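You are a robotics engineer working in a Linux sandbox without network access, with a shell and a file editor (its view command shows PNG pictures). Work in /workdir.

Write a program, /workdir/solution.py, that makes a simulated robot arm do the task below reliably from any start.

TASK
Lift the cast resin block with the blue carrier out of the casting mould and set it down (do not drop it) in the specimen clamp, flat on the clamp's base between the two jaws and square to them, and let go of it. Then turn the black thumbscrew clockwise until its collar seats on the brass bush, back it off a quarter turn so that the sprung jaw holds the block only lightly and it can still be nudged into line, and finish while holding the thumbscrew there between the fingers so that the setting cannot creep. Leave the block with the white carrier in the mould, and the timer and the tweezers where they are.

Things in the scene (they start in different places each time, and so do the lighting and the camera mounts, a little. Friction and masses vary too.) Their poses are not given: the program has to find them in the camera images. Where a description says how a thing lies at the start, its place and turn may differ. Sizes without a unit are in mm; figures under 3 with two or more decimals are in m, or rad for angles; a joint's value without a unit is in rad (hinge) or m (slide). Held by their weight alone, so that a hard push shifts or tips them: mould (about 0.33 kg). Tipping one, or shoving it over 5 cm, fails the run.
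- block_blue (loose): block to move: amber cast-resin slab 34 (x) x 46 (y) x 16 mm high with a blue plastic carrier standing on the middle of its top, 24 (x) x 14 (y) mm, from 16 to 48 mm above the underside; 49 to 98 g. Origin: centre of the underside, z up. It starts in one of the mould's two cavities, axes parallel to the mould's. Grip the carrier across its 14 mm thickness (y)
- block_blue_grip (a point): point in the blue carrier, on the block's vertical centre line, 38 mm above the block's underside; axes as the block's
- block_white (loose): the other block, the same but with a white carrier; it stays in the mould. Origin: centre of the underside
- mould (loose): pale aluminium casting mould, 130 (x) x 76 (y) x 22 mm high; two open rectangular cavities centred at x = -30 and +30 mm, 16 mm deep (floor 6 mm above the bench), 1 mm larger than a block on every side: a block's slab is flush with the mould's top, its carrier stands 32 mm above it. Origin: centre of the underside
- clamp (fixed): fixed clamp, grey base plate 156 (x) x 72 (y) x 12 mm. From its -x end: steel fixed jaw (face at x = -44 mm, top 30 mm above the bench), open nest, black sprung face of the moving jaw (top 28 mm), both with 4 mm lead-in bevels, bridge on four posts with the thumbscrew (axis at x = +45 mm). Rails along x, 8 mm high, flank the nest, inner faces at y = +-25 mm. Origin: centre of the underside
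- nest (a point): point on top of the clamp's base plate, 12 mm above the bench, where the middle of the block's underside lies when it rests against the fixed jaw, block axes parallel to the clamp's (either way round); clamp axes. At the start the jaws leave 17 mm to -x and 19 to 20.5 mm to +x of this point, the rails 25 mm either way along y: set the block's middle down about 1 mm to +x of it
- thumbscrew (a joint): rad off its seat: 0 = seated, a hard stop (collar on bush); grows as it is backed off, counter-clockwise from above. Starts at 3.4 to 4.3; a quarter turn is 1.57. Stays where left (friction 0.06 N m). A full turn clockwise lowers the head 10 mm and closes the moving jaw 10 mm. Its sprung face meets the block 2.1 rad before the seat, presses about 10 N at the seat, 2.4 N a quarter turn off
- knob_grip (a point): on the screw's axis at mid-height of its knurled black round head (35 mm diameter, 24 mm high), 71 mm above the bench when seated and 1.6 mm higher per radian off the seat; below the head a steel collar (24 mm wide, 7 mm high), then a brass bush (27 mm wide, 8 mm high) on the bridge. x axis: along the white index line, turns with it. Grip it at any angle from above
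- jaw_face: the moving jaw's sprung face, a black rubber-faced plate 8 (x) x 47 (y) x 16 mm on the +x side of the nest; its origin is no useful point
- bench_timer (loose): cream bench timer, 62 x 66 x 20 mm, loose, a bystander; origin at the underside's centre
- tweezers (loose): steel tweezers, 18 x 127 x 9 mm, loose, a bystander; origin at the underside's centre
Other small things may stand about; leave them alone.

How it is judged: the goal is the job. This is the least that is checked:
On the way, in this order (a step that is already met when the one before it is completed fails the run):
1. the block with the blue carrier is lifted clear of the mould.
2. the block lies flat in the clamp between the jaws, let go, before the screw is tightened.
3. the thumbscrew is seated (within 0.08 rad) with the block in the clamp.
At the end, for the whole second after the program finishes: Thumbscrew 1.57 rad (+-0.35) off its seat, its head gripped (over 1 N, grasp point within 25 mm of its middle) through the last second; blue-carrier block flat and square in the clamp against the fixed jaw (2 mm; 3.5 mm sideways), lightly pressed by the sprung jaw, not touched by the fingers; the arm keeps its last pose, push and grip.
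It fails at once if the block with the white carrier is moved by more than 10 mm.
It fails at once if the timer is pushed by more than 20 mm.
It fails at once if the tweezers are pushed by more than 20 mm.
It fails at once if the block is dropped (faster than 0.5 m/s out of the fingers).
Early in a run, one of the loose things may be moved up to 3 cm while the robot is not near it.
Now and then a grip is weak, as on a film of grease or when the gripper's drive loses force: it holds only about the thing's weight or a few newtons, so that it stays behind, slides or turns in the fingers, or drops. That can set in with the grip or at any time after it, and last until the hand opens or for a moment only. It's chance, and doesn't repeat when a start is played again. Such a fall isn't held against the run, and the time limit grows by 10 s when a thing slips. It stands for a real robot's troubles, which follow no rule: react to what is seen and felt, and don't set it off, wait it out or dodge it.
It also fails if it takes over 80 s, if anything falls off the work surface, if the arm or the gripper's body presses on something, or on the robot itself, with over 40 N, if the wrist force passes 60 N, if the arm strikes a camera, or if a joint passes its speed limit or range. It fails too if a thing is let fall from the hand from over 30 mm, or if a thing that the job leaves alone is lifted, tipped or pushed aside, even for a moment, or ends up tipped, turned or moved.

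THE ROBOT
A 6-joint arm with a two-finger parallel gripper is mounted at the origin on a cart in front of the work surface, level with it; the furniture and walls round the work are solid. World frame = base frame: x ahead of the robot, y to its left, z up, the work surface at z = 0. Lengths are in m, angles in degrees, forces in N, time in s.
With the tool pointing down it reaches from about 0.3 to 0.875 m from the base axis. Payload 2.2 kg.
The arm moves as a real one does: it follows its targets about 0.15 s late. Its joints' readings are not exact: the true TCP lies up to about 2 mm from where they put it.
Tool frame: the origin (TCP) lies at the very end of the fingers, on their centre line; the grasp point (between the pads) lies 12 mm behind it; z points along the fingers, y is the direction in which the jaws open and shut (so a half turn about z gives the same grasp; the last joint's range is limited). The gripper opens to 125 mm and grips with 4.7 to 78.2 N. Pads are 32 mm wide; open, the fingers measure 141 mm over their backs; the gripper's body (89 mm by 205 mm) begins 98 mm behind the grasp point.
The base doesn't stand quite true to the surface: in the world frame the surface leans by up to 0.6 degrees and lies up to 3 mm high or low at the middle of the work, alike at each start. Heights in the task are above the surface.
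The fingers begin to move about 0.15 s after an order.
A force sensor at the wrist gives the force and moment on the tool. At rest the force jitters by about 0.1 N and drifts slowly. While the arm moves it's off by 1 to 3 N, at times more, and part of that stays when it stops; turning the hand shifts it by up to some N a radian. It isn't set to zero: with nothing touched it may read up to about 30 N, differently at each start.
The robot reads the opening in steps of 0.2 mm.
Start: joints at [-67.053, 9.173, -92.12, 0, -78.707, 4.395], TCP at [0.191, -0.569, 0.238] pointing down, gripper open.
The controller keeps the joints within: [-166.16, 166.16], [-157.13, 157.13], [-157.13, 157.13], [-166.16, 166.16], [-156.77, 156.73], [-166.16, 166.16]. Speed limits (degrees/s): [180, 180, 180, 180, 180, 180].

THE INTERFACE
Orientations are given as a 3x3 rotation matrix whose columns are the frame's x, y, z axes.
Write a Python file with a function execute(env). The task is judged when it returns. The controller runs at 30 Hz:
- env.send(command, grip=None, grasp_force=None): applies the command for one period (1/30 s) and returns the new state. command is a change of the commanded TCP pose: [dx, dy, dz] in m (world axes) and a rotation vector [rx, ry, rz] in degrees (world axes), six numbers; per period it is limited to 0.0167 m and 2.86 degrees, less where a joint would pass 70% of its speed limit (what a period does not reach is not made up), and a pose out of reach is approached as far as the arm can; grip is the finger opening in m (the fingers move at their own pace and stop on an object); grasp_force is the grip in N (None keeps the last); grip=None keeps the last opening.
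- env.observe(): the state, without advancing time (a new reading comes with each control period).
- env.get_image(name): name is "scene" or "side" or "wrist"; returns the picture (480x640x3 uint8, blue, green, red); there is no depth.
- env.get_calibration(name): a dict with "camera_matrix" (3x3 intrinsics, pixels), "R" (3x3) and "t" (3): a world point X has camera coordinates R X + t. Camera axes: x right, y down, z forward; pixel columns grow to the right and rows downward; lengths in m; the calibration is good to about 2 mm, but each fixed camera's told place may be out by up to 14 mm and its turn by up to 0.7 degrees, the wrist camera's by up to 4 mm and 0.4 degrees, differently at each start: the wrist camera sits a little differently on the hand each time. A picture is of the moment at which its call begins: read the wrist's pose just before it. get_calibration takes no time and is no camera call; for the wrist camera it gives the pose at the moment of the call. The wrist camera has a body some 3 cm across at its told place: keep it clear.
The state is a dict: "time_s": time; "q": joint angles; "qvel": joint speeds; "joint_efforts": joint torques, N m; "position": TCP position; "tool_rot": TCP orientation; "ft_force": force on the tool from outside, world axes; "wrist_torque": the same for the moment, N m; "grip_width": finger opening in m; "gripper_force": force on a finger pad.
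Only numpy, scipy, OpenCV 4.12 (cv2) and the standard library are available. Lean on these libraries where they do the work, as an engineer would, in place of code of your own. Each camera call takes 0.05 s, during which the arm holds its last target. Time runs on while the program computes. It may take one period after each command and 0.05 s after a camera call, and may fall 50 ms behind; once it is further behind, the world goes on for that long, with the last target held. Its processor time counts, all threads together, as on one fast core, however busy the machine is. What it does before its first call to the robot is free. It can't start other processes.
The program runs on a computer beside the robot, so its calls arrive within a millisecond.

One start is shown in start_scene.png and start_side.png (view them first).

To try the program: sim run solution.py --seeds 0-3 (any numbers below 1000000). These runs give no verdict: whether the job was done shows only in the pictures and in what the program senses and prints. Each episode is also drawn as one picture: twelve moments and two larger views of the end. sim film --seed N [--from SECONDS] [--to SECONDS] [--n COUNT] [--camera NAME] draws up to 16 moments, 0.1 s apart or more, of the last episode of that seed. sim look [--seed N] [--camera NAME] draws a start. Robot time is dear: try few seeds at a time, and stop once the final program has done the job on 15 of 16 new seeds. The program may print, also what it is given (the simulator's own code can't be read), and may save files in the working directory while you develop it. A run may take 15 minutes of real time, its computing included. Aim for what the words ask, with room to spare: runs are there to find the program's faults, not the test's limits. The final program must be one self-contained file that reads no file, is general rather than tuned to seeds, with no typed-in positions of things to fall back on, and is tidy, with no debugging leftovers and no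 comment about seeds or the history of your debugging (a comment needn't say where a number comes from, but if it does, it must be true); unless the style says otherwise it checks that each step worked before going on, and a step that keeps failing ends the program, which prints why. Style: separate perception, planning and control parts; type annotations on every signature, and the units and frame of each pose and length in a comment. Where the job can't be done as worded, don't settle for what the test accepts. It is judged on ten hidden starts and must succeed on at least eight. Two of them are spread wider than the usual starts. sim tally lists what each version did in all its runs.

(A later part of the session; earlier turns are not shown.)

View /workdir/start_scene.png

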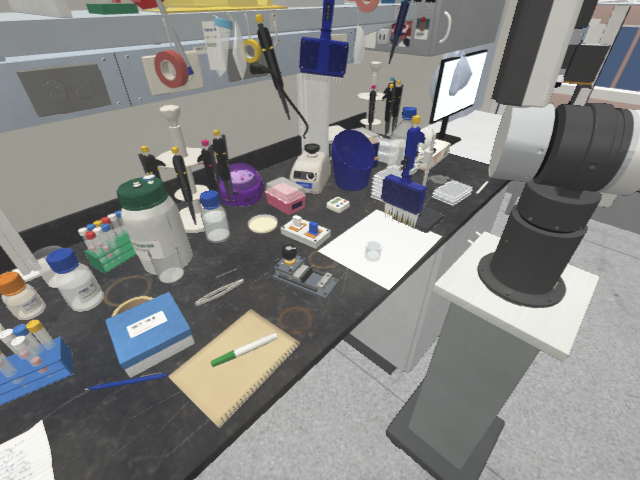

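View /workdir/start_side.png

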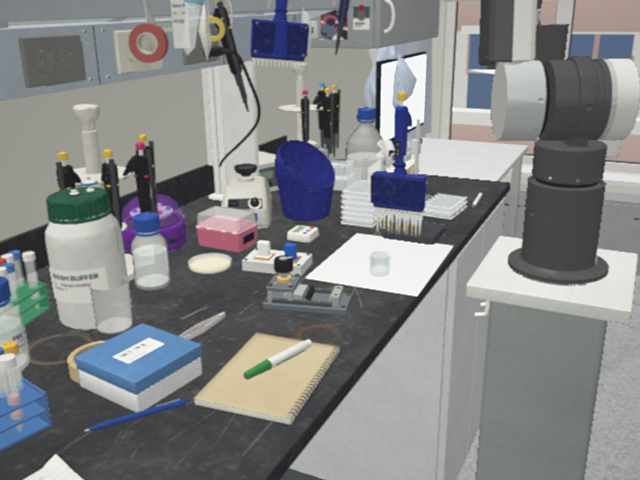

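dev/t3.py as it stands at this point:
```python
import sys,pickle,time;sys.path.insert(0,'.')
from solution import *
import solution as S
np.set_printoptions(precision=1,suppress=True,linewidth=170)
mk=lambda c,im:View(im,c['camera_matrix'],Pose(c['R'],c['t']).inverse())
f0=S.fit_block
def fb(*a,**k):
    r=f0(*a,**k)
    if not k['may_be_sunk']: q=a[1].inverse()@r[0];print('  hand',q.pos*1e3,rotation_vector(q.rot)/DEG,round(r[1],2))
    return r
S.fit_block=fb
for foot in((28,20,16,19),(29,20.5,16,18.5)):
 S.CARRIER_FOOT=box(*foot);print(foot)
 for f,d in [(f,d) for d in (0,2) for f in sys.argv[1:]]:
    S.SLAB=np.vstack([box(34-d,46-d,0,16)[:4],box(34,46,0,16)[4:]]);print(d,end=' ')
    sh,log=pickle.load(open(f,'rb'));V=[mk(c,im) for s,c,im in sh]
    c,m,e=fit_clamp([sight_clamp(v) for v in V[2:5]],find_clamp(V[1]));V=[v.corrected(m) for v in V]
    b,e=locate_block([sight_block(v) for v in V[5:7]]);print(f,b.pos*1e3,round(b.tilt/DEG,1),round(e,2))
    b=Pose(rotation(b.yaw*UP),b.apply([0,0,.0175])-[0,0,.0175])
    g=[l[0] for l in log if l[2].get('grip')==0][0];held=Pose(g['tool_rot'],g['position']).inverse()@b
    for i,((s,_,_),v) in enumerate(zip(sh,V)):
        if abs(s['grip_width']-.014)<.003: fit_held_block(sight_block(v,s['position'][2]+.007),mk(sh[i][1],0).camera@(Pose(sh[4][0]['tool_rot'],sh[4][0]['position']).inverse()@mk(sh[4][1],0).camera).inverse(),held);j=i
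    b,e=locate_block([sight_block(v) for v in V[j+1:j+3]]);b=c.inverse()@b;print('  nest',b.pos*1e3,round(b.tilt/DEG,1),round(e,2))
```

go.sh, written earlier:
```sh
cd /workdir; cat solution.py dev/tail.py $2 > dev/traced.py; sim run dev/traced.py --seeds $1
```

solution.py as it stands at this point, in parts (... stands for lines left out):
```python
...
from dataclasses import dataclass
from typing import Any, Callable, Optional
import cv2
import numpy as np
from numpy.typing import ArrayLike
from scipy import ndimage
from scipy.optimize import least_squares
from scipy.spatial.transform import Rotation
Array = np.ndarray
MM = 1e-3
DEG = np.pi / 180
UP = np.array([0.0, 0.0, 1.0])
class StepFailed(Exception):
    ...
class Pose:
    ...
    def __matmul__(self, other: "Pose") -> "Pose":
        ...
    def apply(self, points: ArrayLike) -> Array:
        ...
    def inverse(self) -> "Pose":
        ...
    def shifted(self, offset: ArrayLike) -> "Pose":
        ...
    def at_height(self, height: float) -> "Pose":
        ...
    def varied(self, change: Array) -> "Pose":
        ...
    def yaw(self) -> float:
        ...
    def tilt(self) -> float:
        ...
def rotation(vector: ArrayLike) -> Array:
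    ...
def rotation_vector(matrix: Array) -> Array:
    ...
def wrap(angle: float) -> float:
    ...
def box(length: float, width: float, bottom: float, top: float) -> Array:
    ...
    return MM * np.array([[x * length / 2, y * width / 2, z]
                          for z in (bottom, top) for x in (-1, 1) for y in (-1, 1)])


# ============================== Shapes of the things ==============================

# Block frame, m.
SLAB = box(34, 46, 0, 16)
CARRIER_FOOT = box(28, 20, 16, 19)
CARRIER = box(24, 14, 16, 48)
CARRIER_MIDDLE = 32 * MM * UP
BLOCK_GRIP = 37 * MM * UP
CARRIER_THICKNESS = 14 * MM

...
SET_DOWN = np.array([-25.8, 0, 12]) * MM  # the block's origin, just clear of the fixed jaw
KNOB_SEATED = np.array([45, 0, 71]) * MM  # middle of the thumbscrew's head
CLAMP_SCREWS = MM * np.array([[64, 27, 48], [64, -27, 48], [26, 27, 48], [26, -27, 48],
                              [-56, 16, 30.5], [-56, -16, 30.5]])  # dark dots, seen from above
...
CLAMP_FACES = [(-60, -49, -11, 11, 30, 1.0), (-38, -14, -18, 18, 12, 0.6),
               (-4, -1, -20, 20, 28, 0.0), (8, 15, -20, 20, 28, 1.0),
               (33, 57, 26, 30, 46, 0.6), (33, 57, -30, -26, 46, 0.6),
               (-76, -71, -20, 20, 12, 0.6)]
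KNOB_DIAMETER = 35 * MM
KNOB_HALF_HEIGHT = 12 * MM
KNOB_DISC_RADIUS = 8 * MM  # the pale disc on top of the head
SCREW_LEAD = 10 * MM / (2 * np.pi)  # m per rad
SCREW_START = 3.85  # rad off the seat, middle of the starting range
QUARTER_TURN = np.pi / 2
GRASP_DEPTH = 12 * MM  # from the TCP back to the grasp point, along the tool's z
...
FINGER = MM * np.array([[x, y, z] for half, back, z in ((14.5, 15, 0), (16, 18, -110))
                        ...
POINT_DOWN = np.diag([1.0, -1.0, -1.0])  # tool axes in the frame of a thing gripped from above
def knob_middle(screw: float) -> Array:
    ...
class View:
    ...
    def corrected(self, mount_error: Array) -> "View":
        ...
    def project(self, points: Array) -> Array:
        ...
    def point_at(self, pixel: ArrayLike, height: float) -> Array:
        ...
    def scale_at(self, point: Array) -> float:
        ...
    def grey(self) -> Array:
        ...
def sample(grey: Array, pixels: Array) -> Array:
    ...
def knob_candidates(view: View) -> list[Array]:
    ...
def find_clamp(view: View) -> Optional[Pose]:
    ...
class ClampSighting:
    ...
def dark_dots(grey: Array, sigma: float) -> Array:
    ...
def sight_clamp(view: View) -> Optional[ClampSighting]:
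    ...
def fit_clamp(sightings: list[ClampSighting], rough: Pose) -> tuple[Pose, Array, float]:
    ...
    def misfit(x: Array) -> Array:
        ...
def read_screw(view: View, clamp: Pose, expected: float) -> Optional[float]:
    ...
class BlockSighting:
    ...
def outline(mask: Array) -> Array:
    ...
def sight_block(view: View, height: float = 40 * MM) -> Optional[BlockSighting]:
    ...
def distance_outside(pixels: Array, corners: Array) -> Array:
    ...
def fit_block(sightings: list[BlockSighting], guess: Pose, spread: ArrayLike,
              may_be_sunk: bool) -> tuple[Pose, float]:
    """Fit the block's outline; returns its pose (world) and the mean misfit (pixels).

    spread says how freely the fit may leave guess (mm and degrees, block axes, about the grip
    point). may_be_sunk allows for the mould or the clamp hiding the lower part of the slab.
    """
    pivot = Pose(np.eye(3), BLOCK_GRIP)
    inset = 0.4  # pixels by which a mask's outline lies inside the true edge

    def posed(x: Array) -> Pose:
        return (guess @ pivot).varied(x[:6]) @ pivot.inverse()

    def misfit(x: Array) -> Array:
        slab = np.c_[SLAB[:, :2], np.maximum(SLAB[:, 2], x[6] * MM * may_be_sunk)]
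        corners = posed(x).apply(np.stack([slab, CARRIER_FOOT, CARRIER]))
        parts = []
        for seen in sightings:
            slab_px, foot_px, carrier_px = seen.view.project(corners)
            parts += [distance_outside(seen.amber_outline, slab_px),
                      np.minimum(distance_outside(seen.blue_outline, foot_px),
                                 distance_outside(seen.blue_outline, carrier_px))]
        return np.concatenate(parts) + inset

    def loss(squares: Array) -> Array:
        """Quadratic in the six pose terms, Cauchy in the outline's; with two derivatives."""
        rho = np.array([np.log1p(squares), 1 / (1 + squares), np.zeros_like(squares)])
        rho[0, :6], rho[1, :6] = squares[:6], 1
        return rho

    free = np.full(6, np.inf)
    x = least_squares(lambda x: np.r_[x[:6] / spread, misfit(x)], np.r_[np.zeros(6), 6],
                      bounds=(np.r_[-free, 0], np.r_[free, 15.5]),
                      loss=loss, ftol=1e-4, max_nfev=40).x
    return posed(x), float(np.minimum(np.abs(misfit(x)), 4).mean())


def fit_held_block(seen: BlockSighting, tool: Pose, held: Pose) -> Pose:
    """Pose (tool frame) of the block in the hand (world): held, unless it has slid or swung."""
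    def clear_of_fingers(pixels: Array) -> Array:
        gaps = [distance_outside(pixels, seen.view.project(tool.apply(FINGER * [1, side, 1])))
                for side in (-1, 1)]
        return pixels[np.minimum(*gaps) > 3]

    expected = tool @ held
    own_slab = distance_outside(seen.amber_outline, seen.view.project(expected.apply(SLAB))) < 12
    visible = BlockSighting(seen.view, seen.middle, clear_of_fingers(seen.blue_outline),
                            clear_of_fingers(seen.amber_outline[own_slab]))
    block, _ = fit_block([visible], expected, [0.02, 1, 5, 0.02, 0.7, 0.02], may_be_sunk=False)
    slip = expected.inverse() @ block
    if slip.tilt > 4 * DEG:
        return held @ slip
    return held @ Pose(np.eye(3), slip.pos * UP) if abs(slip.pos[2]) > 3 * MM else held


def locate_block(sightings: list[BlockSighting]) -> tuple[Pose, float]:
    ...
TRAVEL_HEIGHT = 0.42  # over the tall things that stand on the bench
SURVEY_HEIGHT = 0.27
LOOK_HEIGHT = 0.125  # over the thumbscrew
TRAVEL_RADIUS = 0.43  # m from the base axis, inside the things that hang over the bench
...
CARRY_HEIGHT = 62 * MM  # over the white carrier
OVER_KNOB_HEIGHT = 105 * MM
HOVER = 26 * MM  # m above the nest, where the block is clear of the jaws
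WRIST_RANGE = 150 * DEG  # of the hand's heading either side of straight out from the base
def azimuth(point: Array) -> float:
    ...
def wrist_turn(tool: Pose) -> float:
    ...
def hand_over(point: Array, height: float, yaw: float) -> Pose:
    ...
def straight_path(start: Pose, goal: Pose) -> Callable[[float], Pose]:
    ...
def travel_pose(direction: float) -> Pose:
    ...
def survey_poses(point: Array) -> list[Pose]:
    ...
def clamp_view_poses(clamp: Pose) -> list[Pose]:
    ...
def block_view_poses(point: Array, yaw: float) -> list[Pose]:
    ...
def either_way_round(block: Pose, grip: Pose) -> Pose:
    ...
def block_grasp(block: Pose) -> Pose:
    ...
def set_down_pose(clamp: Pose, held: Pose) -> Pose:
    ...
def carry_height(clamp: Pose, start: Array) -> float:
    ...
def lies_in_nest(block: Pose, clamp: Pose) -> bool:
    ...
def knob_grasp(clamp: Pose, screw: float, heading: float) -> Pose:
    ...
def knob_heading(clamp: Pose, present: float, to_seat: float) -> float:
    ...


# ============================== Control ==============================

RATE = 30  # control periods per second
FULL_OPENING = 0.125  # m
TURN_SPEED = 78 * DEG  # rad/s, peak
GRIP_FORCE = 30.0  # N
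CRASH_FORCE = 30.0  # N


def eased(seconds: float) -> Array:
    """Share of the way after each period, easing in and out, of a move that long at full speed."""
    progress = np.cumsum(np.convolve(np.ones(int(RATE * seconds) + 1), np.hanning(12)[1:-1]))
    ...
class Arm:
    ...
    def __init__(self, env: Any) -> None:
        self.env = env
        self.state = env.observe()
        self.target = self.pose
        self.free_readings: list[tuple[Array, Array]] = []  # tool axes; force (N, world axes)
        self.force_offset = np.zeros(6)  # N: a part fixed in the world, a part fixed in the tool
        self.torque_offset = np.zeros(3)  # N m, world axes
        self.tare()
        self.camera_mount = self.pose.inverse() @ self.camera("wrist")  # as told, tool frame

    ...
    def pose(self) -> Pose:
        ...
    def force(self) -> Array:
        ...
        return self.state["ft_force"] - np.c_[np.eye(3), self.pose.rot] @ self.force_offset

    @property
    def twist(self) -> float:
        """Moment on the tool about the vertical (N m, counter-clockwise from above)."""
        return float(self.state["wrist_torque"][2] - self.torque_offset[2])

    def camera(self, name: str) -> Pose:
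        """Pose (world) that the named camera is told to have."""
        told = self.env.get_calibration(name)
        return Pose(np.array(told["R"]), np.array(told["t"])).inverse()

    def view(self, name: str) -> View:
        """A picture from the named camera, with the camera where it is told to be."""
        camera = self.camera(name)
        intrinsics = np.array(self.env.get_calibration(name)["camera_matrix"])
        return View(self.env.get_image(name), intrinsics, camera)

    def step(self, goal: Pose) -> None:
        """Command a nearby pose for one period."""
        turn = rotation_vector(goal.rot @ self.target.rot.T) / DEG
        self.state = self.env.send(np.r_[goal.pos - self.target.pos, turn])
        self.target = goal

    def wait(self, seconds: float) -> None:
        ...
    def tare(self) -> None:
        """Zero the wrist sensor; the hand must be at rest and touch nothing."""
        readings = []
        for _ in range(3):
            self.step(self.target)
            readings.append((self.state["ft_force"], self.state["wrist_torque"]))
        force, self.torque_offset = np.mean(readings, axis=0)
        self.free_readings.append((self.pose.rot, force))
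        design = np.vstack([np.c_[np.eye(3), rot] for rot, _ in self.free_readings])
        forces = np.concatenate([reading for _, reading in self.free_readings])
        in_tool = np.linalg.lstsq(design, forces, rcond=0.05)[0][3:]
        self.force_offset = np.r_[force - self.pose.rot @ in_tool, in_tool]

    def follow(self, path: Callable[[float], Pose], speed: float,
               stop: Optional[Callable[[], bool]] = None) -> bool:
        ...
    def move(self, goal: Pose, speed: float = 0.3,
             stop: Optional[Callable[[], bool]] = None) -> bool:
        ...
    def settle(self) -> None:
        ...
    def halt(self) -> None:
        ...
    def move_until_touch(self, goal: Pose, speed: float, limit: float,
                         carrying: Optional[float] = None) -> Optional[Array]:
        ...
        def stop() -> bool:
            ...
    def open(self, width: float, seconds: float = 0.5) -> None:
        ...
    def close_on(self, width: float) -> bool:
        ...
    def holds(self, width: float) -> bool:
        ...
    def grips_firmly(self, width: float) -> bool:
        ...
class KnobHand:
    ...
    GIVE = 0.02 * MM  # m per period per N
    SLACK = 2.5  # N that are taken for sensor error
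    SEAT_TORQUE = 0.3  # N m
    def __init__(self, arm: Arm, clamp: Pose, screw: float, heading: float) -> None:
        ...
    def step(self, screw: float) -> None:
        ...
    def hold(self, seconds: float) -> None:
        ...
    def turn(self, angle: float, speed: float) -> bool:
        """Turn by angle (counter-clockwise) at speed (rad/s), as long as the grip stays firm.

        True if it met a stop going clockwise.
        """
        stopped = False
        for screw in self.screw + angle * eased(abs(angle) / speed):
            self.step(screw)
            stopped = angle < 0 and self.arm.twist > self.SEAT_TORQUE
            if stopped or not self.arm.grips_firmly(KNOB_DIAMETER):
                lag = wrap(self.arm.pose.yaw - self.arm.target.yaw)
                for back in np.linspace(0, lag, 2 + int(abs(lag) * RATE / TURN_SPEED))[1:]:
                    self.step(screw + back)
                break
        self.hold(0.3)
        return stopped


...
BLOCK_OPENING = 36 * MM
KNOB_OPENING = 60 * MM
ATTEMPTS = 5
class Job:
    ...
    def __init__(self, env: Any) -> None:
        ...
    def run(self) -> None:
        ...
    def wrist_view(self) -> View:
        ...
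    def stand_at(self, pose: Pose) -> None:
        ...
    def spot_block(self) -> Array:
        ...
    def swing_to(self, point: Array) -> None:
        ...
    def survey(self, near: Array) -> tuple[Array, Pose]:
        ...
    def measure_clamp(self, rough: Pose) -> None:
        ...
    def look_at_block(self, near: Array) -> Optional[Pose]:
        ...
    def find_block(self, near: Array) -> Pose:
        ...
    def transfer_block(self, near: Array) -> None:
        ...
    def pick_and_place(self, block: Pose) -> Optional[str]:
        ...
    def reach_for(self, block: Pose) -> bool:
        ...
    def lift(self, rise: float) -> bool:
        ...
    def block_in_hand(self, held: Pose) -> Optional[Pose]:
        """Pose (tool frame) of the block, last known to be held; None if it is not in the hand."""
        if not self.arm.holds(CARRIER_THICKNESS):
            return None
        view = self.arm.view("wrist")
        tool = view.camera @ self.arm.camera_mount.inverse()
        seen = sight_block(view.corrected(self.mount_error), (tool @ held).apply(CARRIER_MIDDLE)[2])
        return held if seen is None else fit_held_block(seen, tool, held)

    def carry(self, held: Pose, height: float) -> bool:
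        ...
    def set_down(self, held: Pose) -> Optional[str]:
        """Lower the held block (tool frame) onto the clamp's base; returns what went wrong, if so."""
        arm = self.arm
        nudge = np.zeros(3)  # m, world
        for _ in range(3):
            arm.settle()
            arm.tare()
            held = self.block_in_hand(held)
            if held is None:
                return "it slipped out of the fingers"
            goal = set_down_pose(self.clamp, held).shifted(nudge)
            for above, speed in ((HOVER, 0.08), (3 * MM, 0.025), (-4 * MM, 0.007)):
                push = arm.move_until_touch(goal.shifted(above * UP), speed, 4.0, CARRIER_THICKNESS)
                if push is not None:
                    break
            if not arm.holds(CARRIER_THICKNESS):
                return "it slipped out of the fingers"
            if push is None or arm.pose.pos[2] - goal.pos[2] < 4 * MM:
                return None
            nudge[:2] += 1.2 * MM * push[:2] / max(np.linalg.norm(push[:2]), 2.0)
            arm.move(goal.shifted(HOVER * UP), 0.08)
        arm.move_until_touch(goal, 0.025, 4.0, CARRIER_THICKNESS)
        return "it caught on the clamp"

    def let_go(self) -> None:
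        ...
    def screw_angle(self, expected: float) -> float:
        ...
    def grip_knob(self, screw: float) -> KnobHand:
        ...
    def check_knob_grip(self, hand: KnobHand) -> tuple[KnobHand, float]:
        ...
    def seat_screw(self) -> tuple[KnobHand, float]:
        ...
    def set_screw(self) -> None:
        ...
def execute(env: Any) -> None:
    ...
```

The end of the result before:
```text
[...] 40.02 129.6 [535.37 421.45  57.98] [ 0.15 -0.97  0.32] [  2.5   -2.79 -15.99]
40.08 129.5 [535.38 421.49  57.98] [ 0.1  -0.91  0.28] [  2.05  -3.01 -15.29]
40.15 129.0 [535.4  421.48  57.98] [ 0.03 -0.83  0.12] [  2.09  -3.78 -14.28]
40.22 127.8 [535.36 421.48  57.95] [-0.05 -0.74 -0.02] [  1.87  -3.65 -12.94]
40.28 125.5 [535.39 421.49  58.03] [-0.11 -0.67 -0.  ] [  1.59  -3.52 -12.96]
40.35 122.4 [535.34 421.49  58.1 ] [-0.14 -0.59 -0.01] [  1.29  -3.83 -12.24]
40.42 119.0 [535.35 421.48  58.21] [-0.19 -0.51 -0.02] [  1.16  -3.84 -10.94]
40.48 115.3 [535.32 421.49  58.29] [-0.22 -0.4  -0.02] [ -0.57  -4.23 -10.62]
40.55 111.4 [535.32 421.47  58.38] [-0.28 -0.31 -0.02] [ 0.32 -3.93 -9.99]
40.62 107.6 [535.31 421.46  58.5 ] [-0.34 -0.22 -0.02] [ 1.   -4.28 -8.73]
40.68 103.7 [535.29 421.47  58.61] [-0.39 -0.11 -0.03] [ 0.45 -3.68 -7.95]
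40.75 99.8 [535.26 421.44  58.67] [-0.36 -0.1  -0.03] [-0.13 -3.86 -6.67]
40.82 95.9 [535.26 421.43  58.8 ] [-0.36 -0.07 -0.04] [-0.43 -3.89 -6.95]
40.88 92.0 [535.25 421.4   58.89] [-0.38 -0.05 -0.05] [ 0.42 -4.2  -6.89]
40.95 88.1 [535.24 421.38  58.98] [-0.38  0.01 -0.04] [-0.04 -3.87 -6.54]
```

```bash
cd /workdir; python3 - <<'E'
s=open('solution.py').read()
def rep(a,b):
    global s
    assert s.count(a)==1,a
    s=s.replace(a,b)
rep('''        view = self.arm.view("wrist")
        tool = view.camera @ self.arm.camera_mount.inverse()
        seen = sight_block(view.corrected(self.mount_error), (tool @ held).apply(CARRIER_MIDDLE)[2])
''','''        tool = self.arm.pose
        seen = sight_block(self.wrist_view(), (tool @ held).apply(CARRIER_MIDDLE)[2])
''')
rep('''        self.camera_mount = self.pose.inverse() @ self.camera("wrist")  # as told, tool frame
''','')
a=s.index("    def camera(self");b=s.index("    def step(self, goal")
s=s[:a]+'''    def view(self, name: str) -> View:
        """A picture from the named camera, with the camera where it is told to be."""
        told = self.env.get_calibration(name)
        camera = Pose(np.array(told["R"]), np.array(told["t"])).inverse()
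        return View(self.env.get_image(name), np.array(told["camera_matrix"]), camera)

'''+s[b:]
rep("SLAB = box(34, 46, 0, 16)","SLAB = np.vstack([box(32, 44, 0, 16)[:4], box(34, 46, 0, 16)[4:]])  # shows narrower below")
rep('''    inset = 0.4  # pixels by which a mask's outline lies inside the true edge
''','''    inset = 0.4  # pixels by which a mask's outline lies inside the true edge
    bleed = 1.0  # pixels by which the carrier's strong blue spreads into a grey background
''')
rep("distance_outside(seen.blue_outline, carrier_px))]","distance_outside(seen.blue_outline, carrier_px) - bleed)]")
rep("if abs(slip.pos[2]) > 3 * MM else held","if abs(slip.pos[2]) > 2.5 * MM else held")
rep("arm.pose.pos[2] - goal.pos[2] < 4 * MM","arm.pose.pos[2] - goal.pos[2] < 5.5 * MM")
rep("(-4 * MM, 0.007)","(-5 * MM, 0.007)")
rep("GRIP_FORCE = 30.0","GRIP_FORCE = 40.0")
rep('''        self.torque_offset = np.zeros(3)  # N m, world axes
''','')
rep('''"""Moment on the tool about the vertical (N m, counter-clockwise from above)."""
        return float(self.state["wrist_torque"][2] - self.torque_offset[2])''','''"""Moment on the tool about the vertical (N m, counter-clockwise, not zeroed)."""
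        return float(self.state["wrist_torque"][2])''')
rep('''            readings.append((self.state["ft_force"], self.state["wrist_torque"]))
        force, self.torque_offset = np.mean(readings, axis=0)''','''            readings.append(self.state["ft_force"])
        force = np.mean(readings, axis=0)''')
rep('''        stopped = False
''','''        stopped, twist_before = False, self.arm.twist
''')
rep("self.arm.twist > self.SEAT_TORQUE","self.arm.twist - twist_before > self.SEAT_TORQUE")
open('solution.py','w').write(s)
E
python3 dev/t3.py data/r03186.pkl data/r93077.pkl | sed -n 12,21p; bash dev/go.sh 3-6
```

```text
2 data/r03186.pkl [422.5 333.2   5.6] 2.7 0.66
  hand [-0.8 -0.1  0.4] [0.  1.3 0. ] 0.52
  hand [-0.4 -0.   1.6] [0.  0.6 0. ] 0.15
  hand [-0.6 -0.   0.8] [-0.   0.9 -0. ] 0.19
  nest [-25.3   0.8  12.7] 2.5 0.59
2 data/r93077.pkl [457.5 306.1   4.5] 1.1 0.51
  hand [1.3 0.2 2.2] [-0. -2. -0.] 0.38
  hand [ 0.5 -0.2  3.2] [-0.  -0.7 -0. ] 0.18
  hand [ 0.7 -0.2  2.3] [-0.  -1.1 -0. ] 0.21
  nest [-24.3  -0.5  12.6] 2.3 0.62
seed 3: ran (40.98 s, 1.62 s of it while the program computed)
  peaks (forces smoothed over 0.04 s; joint_speed as a share of its limit): {'wrist_N': 6.28, 'joint_speed': 0.45}
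  printed:
     10.0 fit_clamp [[467.2 432.9   0.1] yaw 10.0 tilt 0.5] [1.  1.3 0.4 0.1 0.1 0. ] 0.613 
     12.4 locate_block [[470.  316.1   6.7] yaw 1.0 tilt 2.2] 0.621 
     16.1 move_until_touch None z 32.5 goal 31.7 F [-0.5 -0.1 -0.8]
     17.6 lift True 
     17.6 inhand [[-1.1 -0.4  0.9] yaw -0.0 tilt 1.7] 0.464
     19.2 inhand [[-0.5 -0.1  1. ] yaw 0.0 tilt 0.8] 0.211
     19.9 move_until_touch None z 64.8 goal 63.0 F [ 0.2 -0.2 -0.6]
     21.1 move_until_touch None z 40.7 goal 40.0 F [-0.3 -0.3 -0.2]
     22.2 move_until_touch [-1.  -0.6  5.5] z 37.1 goal 32.0 F [-1.  -0.8  6.6]
     25.6 locate_block [[442.6 429.5  13.6] yaw -169.9 tilt 1.4] 0.628 
     25.6 lies_in_nest True [[-24.9   0.9  13.3] yaw -179.9 tilt 1.9]
     25.6 screw_angle 3.892 
     30.4 move_until_touch None z 66.9 goal 64.9 F [-0.3 -0.7 -0.2]
     33.6 turn False hand 1.79 shift [-0.   0.  -0.5] F [-3.6  2.4  2.3] tw 0.05
     33.6 screw_angle 1.763 
     35.6 turn False hand 0.18 shift [-0.9  0.8 -0.3] F [-1.7  2.3  0.4] tw 0.10
     35.6 screw_angle 0.175 
     37.1 turn True hand -0.00 shift [-0.9  0.8 -0.3] F [ 3.1  0.9 -2.8] tw 0.39
     37.1 screw_angle 0.000 
     39.3 turn False hand 1.57 shift [-0.2  0.8 -0.3] F [ 1.6 -1.  -0.8] tw -0.04
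     39.6 screw_angle 1.553 
    Done: holding the thumbscrew 1.55 rad off its seat.
    data/r97535.pkl q6 -94.0 129.0 grip 39.98846769332886
seed 4: stopped at 3.76 s: the arm or the gripper's body pressed on something with over 40 N (gripper body/arm wrist3 on hung_pipettes_c0) (3.76 s)
  peaks (forces smoothed over 0.04 s; joint_speed as a share of its limit): {'wrist_N': 44.87, 'joint_speed': 0.38}
  printed:
    data/r12815.pkl q6 4.0 7.0 grip 0.0
seed 5: ran (41.08 s, 0.85 s of it while the program computed)
  peaks (forces smoothed over 0.04 s; joint_speed as a share of its limit): {'wrist_N': 7.14, 'joint_speed': 0.46}
  printed:
      9.9 fit_clamp [[425.5 383.6  -1.2] yaw -0.3 tilt 0.3] [ 0.2  5.7 -0.6  0.3 -0.   0. ] 0.624 
     12.5 locate_block [[571.8 217.1   4.5] yaw 178.9 tilt 0.5] 0.565 
     15.2 move_until_touch None z 30.8 goal 29.5 F [-0.6  0.  -0.1]
     17.4 lift True 
     17.4 inhand [[1.2 0.1 2.1] yaw -0.0 tilt 1.8] 0.301
     19.6 inhand [[0.7 0.1 2.1] yaw -0.0 tilt 1.1] 0.279
     20.8 move_until_touch None z 63.7 goal 62.3 F [-0.1 -0.2 -1.2]
     22.0 move_until_touch None z 39.2 goal 39.3 F [-0.1 -0.1 -0. ]
     22.8 move_until_touch [-0.7 -0.2  4.9] z 37.3 goal 31.3 F [-1.4 -0.4  7.3]
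     26.3 locate_block [[399.7 384.2  12.5] yaw -0.4 tilt 1.3] 0.695 
     26.3 lies_in_nest True [[-25.9   0.5  13.6] yaw -0.1 tilt 1.4]
     26.3 screw_angle 3.421 
     30.9 move_until_touch None z 64.3 goal 63.0 F [ 0.1  0.1 -0. ]
     34.1 turn False hand 1.32 shift [-0.5  0.8  0.2] F [-2.7  4.1  2.8] tw 0.24
     34.1 screw_angle 1.344 
     35.8 turn False hand 0.13 shift [-0.9  2.1  0.3] F [-1.4  3.3 -0.6] tw -0.22
     35.8 screw_angle 0.157 
     37.2 turn True hand -0.03 shift [-0.9  2.2 -0.4] F [ 2.7 -1.6 -2.1] tw 0.06
     37.2 screw_angle 0.000 
     39.4 turn False hand 1.54 shift [-0.8  0.4  0.2] F [ 1.6 -2.8 -2. ] tw 0.23
     39.7 screw_angle 1.553 
    Done: holding the thumbscrew 1.55 rad off its seat.
    data/r04200.pkl q6 -89.0 131.0 grip 40.001864433288574
seed 6: ran (40.59 s, 0.99 s of it while the program computed)
  peaks (forces smoothed over 0.04 s; joint_speed as a share of its limit): {'wrist_N': 5.46, 'joint_speed': 0.45}
  printed:
     10.0 fit_clamp [[435.4 457.1   0.1] yaw -3.5 tilt 0.2] [ 0.5  1.6  0.4  0.3 -0.1 -0. ] 0.611 
     12.4 locate_block [[481.9 330.5   7.2] yaw 175.9 tilt 1.0] 0.570 
     15.1 move_until_touch None z 33.0 goal 32.2 F [ 0.4  0.5 -0.5]
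     16.7 lift True 
     16.7 inhand [[1.2 0.5 1.2] yaw 0.0 tilt 1.8] 0.359
     18.4 inhand [[0.7 0.4 2.3] yaw 0.0 tilt 1.1] 0.278
     19.1 move_until_touch None z 64.5 goal 62.8 F [-0.6  0.  -0.7]
     20.4 move_until_touch None z 40.5 goal 39.8 F [-0.1  0.3 -0.4]
     21.3 move_until_touch [-0.4 -0.8  4.8] z 37.5 goal 31.8 F [-0.4 -0.4  5.9]
     24.8 locate_block [[409.8 460.   13.7] yaw 176.7 tilt 0.8] 0.617 
     24.8 lies_in_nest True [[-25.7   1.3  13.7] yaw -179.8 tilt 1.0]
     24.8 screw_angle 3.875 
     30.0 move_until_touch None z 67.4 goal 65.4 F [ 0.2  0.4 -0.5]
     33.2 turn False hand 1.77 shift [ 0.   0.2 -0.1] F [-1.4  2.2  3.4] tw -0.34
     33.2 screw_angle 1.780 
     35.2 turn False hand 0.14 shift [0.  0.3 0.3] F [2.2 1.7 0.3] tw -0.20
     35.2 screw_angle 0.157 
     36.8 turn True hand -0.03 shift [0.  0.3 0.3] F [ 2.8  1.5 -2. ] tw 0.10
     36.8 screw_angle -0.017 
     38.9 turn False hand 1.54 shift [0.5 0.4 0. ] F [ 0.6  3.  -3.4] tw -0.49
     39.2 screw_angle 1.571 
    Done: holding the thumbscrew 1.59 rad off its seat.
    data/r53595.pkl q6 -93.0 131.0 grip 40.000675320625305
seed 3 drawn, picture: /workdir/pics/film_9_3.png
seed 4 drawn, picture: /workdir/pics/film_9_4.png
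seed 5 drawn, picture: /workdir/pics/film_9_5.png
seed 6 drawn, picture: /workdir/pics/film_9_6.png
4 run
```

```bash
cd /workdir; cat > dev/t4.py <<'E'
import sys,pickle,time;sys.path.insert(0,'.')
from solution import *
np.set_printoptions(precision=1,suppress=True,linewidth=170)
mk=lambda c,im:View(im,c['camera_matrix'],Pose(c['R'],c['t']).inverse())
rows=[]
for f in sys.argv[1:]:
    sh,log=pickle.load(open(f,'rb'));V=[mk(c,im) for s,c,im in sh]
    ss=[sight_clamp(v) for v in V[2:5]];c,m,e=fit_clamp(ss,find_clamp(V[1]));r=[]
    for s in ss:
        print(np.linalg.norm(s.view.corrected(m).project(c.apply(s.points))-s.pixels,axis=1))
        o=cv2.resize(s.view.image[50:300,190:450],None,fx=2,fy=2)
        for p in s.pixels: cv2.circle(o,(int((p[0]-190)*2+1),int((p[1]-50)*2+1)),2,(0,0,255),-1)
        r.append(o)
    rows.append(np.hstack(r))
cv2.imwrite('pics/m.png',np.vstack(rows))
E
python3 dev/t4.py data/r97535.pkl data/r04200.pkl
python3 -c "
import pickle,numpy as np
np.set_printoptions(precision=1,suppress=True)
sh,log=pickle.load(open('data/r12815.pkl','rb'))
for s,c,k in log[-16:]: print(round(s['time_s'],2),s['q'],s['position']*1e3,s['wrist_torque'],s['ft_force'])
"
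```

View /workdir/pics/m.png

View /workdir/pics/film_9_4.png

```text
[0.1 0.1 0.1 0.3 0.1 0.2]
[0.8 0.6 1.6 0.3 1.4 0.9 0.1 0.1 0.2]
[0.9 0.6 1.1 1.1 1.1 1.9 1.2 0.6 1.2 1.4 1.  0.3 0. ]
[0.3 0.1 0.1 0.8 0.9 0.8 0.5 0.7]
[0.9 0.5 0.7 1.6 1.4 1.5]
[0.5 1.2 1.  1.  0.4 0.5]
3.25 [ 23.4 -15.4 -97.   -0.2 -98.3   6.1] [415.4 128.7 416. ] [-0.1  0.2 -0. ] [-4.6 -1.8 -1. ]
3.28 [ 23.4 -15.  -97.1  -0.1 -97.7   6.1] [418.8 130.2 412.2] [ 0.   0.2 -0. ] [-4.2 -1.3  0.1]
3.32 [ 23.4 -14.5 -97.2  -0.1 -97.1   6. ] [422.9 131.7 407.1] [-0.   0.2 -0. ] [-3.8 -2.3  0. ]
3.35 [ 23.3 -13.9 -97.3  -0.1 -96.4   6. ] [427.6 133.1 400.9] [-0.   0.2 -0. ] [-3.1 -1.  -0.8]
3.38 [ 23.2 -13.1 -97.4  -0.1 -95.6   5.9] [432.7 134.7 394. ] [-0.   0.1 -0. ] [-2.5 -0.9 -1.7]
3.42 [ 23.2 -12.3 -97.5  -0.1 -94.8   5.8] [438.1 136.4 386.7] [-0.   0.1 -0. ] [-2.9 -2.2 -2.4]
3.45 [ 23.1 -11.5 -97.6  -0.1 -93.9   5.8] [443.8 138.1 379.3] [-0.   0.1 -0. ] [-1.7 -2.5 -2.2]
3.48 [ 23.  -10.7 -97.7  -0.1 -93.    5.7] [449.6 139.9 371.8] [-0.   0.1 -0. ] [-3.5 -0.5 -2.6]
3.52 [ 22.9  -9.8 -97.7  -0.1 -92.2   5.6] [455.6 141.7 364.3] [ 0.   0.1 -0. ] [-5.2 -1.5 -0.8]
3.55 [ 22.8  -8.9 -97.7  -0.1 -91.3   5.5] [461.6 143.6 356.7] [ 0.   0.1 -0. ] [-3.8 -1.8 -2. ]
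3.58 [ 22.8  -7.9 -97.7  -0.1 -90.4   5.5] [467.7 145.4 349. ] [-0.   0.1 -0. ] [-2.7 -0.1 -1. ]
3.62 [ 22.7  -7.  -97.7  -0.1 -89.5   5.4] [473.5 147.1 341. ] [ 0.   0.1 -0. ] [-3.2  0.  -2.3]
3.65 [ 22.6  -6.1 -97.7  -0.1 -88.7   5.3] [479.2 148.9 332.8] [-0.   0.1 -0. ] [-5.1 -0.6 -5.2]
3.68 [ 22.5  -5.1 -97.6  -0.1 -87.8   5.3] [485.  150.7 324.7] [-0.   0.1 -0. ] [-4.8 -1.9 -2.9]
3.72 [ 22.5  -4.1 -97.5   0.1 -87.5   6.3] [487.3 153.  317. ] [ 0.4  2.2 -2. ] [-27.1   7.8   6. ]
3.75 [ 22.6  -3.2 -97.4   0.4 -87.3   6.7] [487.3 156.5 309.2] [ 0.2  3.  -2.8] [-43.2  14.    9.3]
```

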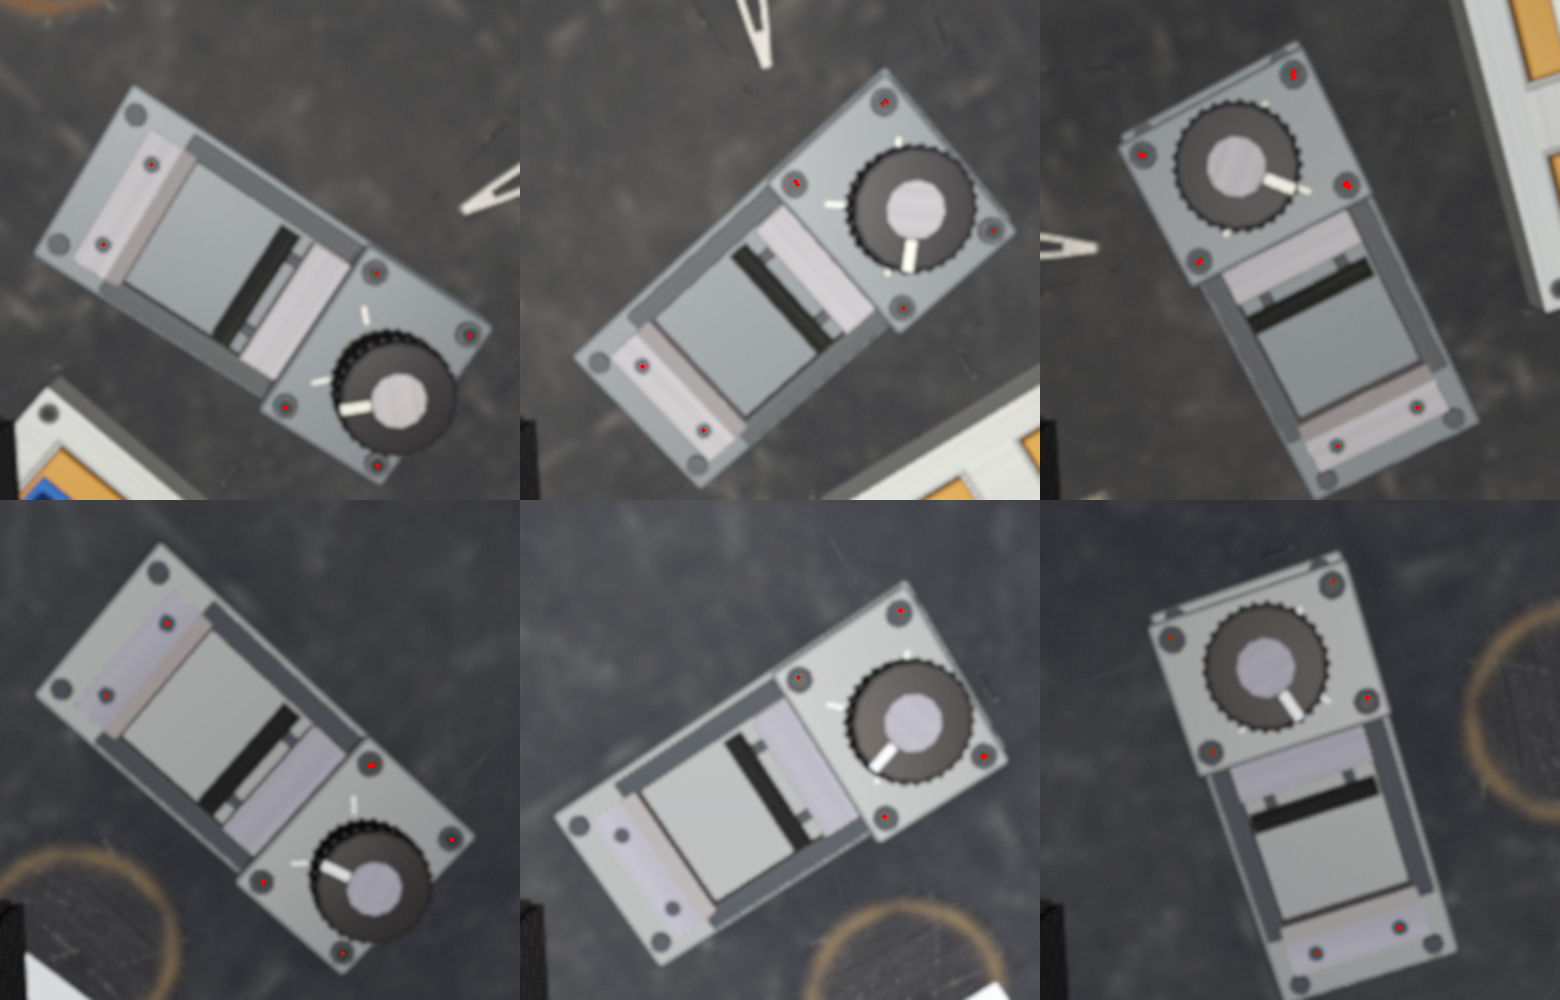

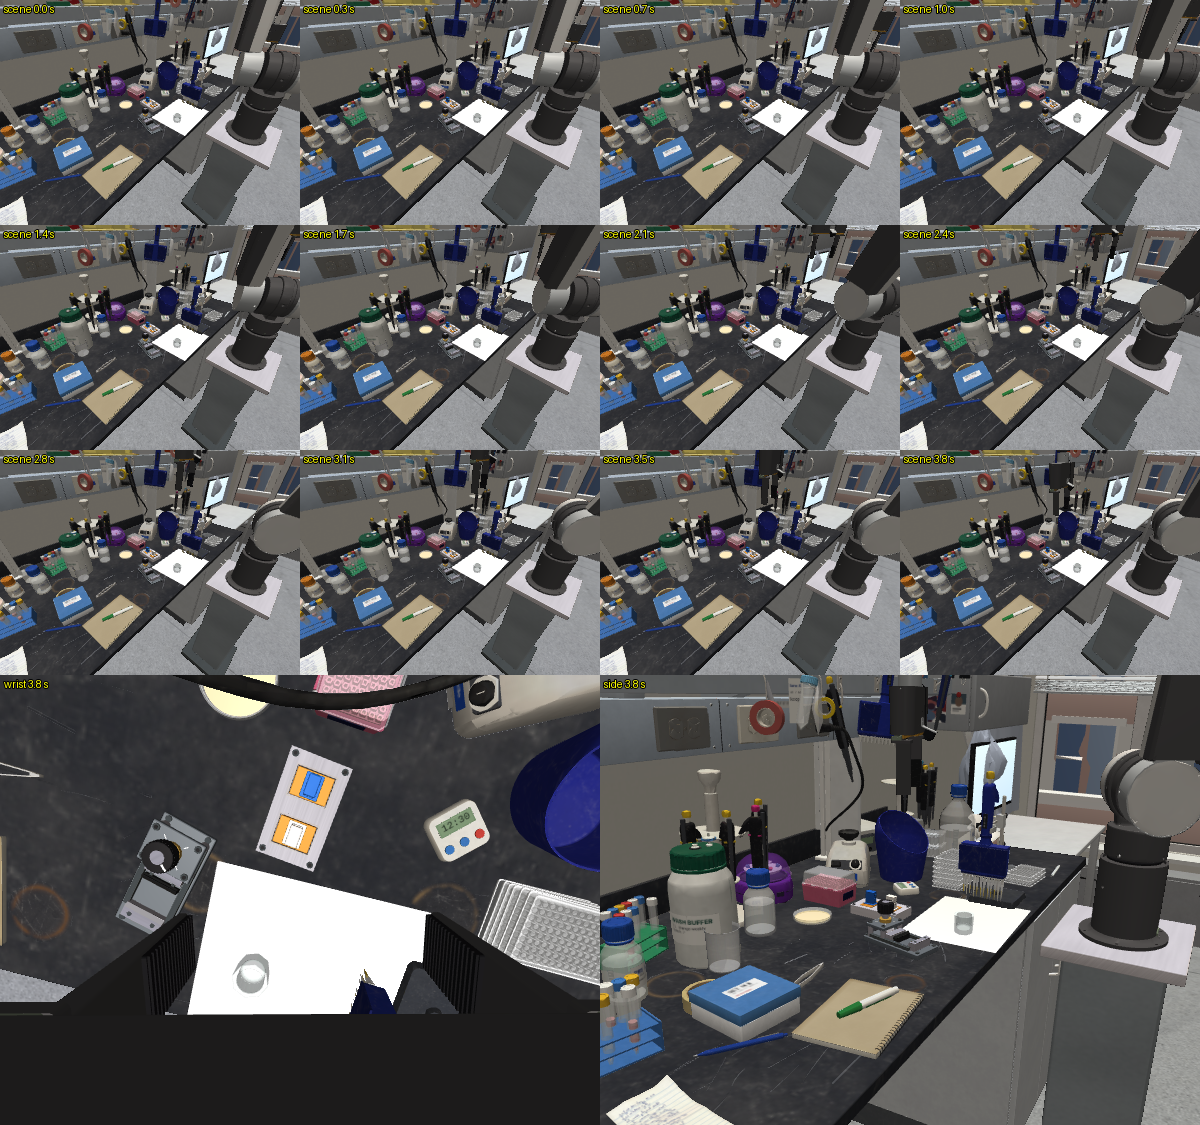

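```bash
cd /workdir; cat solution.py > dev/p2.py; cat >> dev/p2.py <<'E'
import pickle
def execute(env):
    j=Job(env);a=j.arm;V=[a.view('scene'),a.view('side')]
    j.swing_to(np.array([1,-.2,0]))
    for az in(-10,10,30,50):
        p=travel_pose(az*DEG).at_height(.52);p=Pose(p.rot@rotation([0,42*DEG,0]),p.pos)
        a.move(p,.1);a.wait(.6);V.append(a.view('wrist'));print(a.state['q'])
    pickle.dump([(v.image,v.intrinsics,v.camera.rot,v.camera.pos) for v in V],open('data/p2.pkl','wb'))
    cv2.imwrite('pics/m.png',np.vstack([np.hstack([v.image for v in V[i:i+2]]) for i in(0,2,4)]))
E
sim run dev/p2.py --seeds 4
```

View /workdir/pics/m.png

```text
seed 4: ran (13.2 s)
  peaks (forces smoothed over 0.04 s; joint_speed as a share of its limit): {'wrist_N': 3.02, 'joint_speed': 0.32}
  printed:
    [   5.72510939  -54.61189728 -119.83443987  -11.02286394  -74.17284581
       14.85918762]
    [  25.8428725   -54.66802666 -119.86625717  -11.10456049  -74.18003184
       14.95619179]
    [  45.95413303  -54.67949007 -119.88016257  -11.18255548  -74.20066385
       15.06097576]
    [  66.06191831  -54.67507284 -119.88579036  -11.2560487   -74.20761959
       15.16439488]
seed 4 drawn, picture: /workdir/pics/film_10_4.png
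1 run
```

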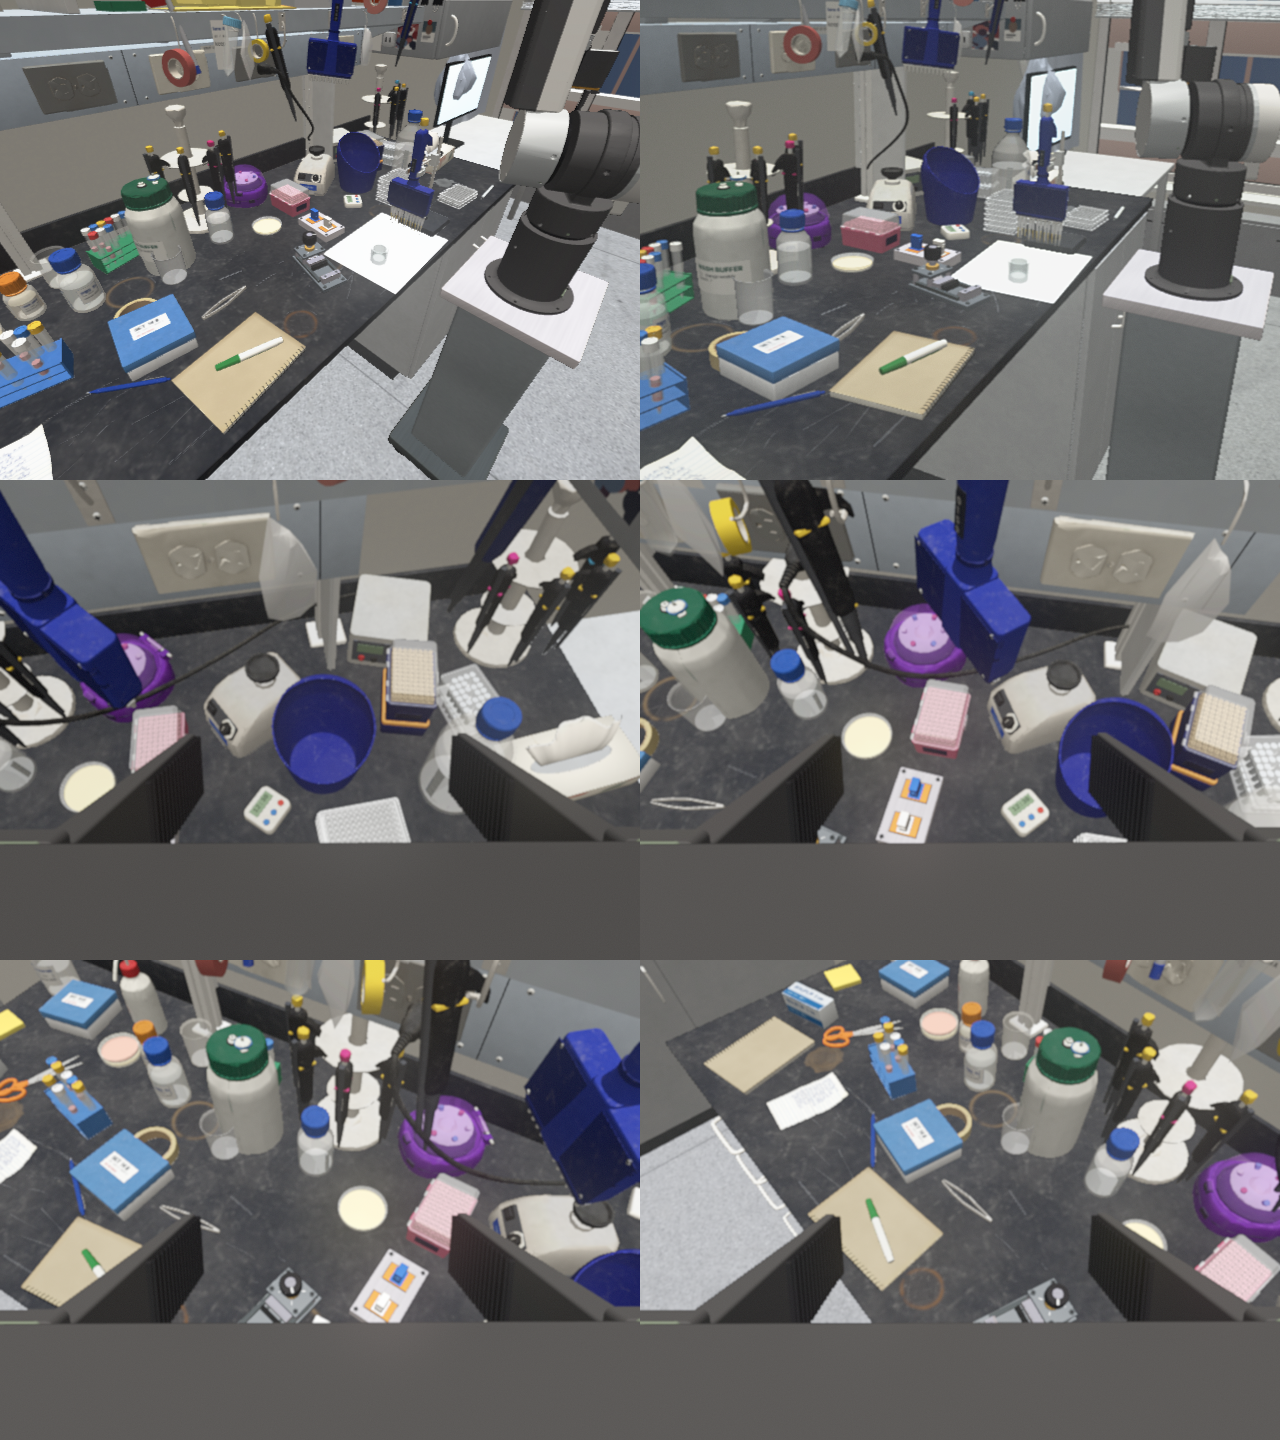

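```bash
cd /workdir; cat > dev/t5.py <<'E'
import pickle,numpy as np
V=pickle.load(open('data/p2.pkl','rb'))
def tri(n,o):
    A=np.zeros((3,3));b=np.zeros(3);L=[]
    for i,p in o.items():
        _,K,R,c=V[i];d=R@np.linalg.solve(K,[*p,1]);d/=np.linalg.norm(d);M=np.eye(3)-np.outer(d,d);A+=M;b+=M@c;L.append((M,c))
    X=np.linalg.solve(A,b);print(n,X.round(3),'r',np.hypot(*X[:2]).round(3),[round(float(np.linalg.norm(M@(X-c))),3) for M,c in L])
tri('blue right-top screw',{2:(84,181),3:(363,151),0:(354,44)})
tri('blue right-bottom screw',{2:(117,222),3:(352,197),4:(585,238),0:(350,76)})
tri('blue left-top screw',{3:(278,59),4:(558,89),0:(310,38)})
tri('blue left-bottom',{3:(279,110),4:(528,141),0:(309,69)})
tri('black yellow band',{3:(183,50),4:(450,45),0:(274,46)})
tri('black tip',{3:(222,177),4:(428,190),0:(303,118)})
tri('green lid',{3:(34,128),4:(238,85),5:(432,88),0:(143,186)})
tri('small bottle',{3:(146,183),4:(315,159),5:(483,182),0:(213,197)})
tri('pink pipette',{3:(144,114),4:(345,95),5:(550,127),0:(211,143)})
tri('glass',{4:(219,165),5:(378,155)})
tri('standing top',{0:(427,121),1:(407,105)})
E
python3 dev/t5.py; sim film --seed 5 --from 10 --to 18 --n 6 --camera side
```

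```text
blue right-top screw [0.543 0.068 0.489] r 0.547 [0.002, 0.001, 0.003]
blue right-bottom screw [0.551 0.072 0.42 ] r 0.555 [0.001, 0.002, 0.002, 0.002]
blue left-top screw [0.616 0.146 0.497] r 0.633 [0.003, 0.006, 0.006]
blue left-bottom [0.621 0.147 0.434] r 0.638 [0.004, 0.005, 0.001]
black yellow band [0.639 0.238 0.483] r 0.682 [0.007, 0.003, 0.008]
black tip [0.596 0.209 0.34 ] r 0.632 [0.013, 0.0, 0.012]
green lid [0.737 0.582 0.219] r 0.939 [0.001, 0.002, 0.0, 0.001]
small bottle [0.721 0.423 0.135] r 0.836 [0.001, 0.0, 0.001, 0.0]
pink pipette [0.748 0.387 0.272] r 0.842 [0.0, 0.001, 0.001, 0.002]
glass [0.681 0.623 0.047] r 0.923 [0.005, 0.005]
standing top [ 0.375 -0.049  0.321] r 0.378 [0.001, 0.001]
picture: /workdir/pics/part_0_5.png
```

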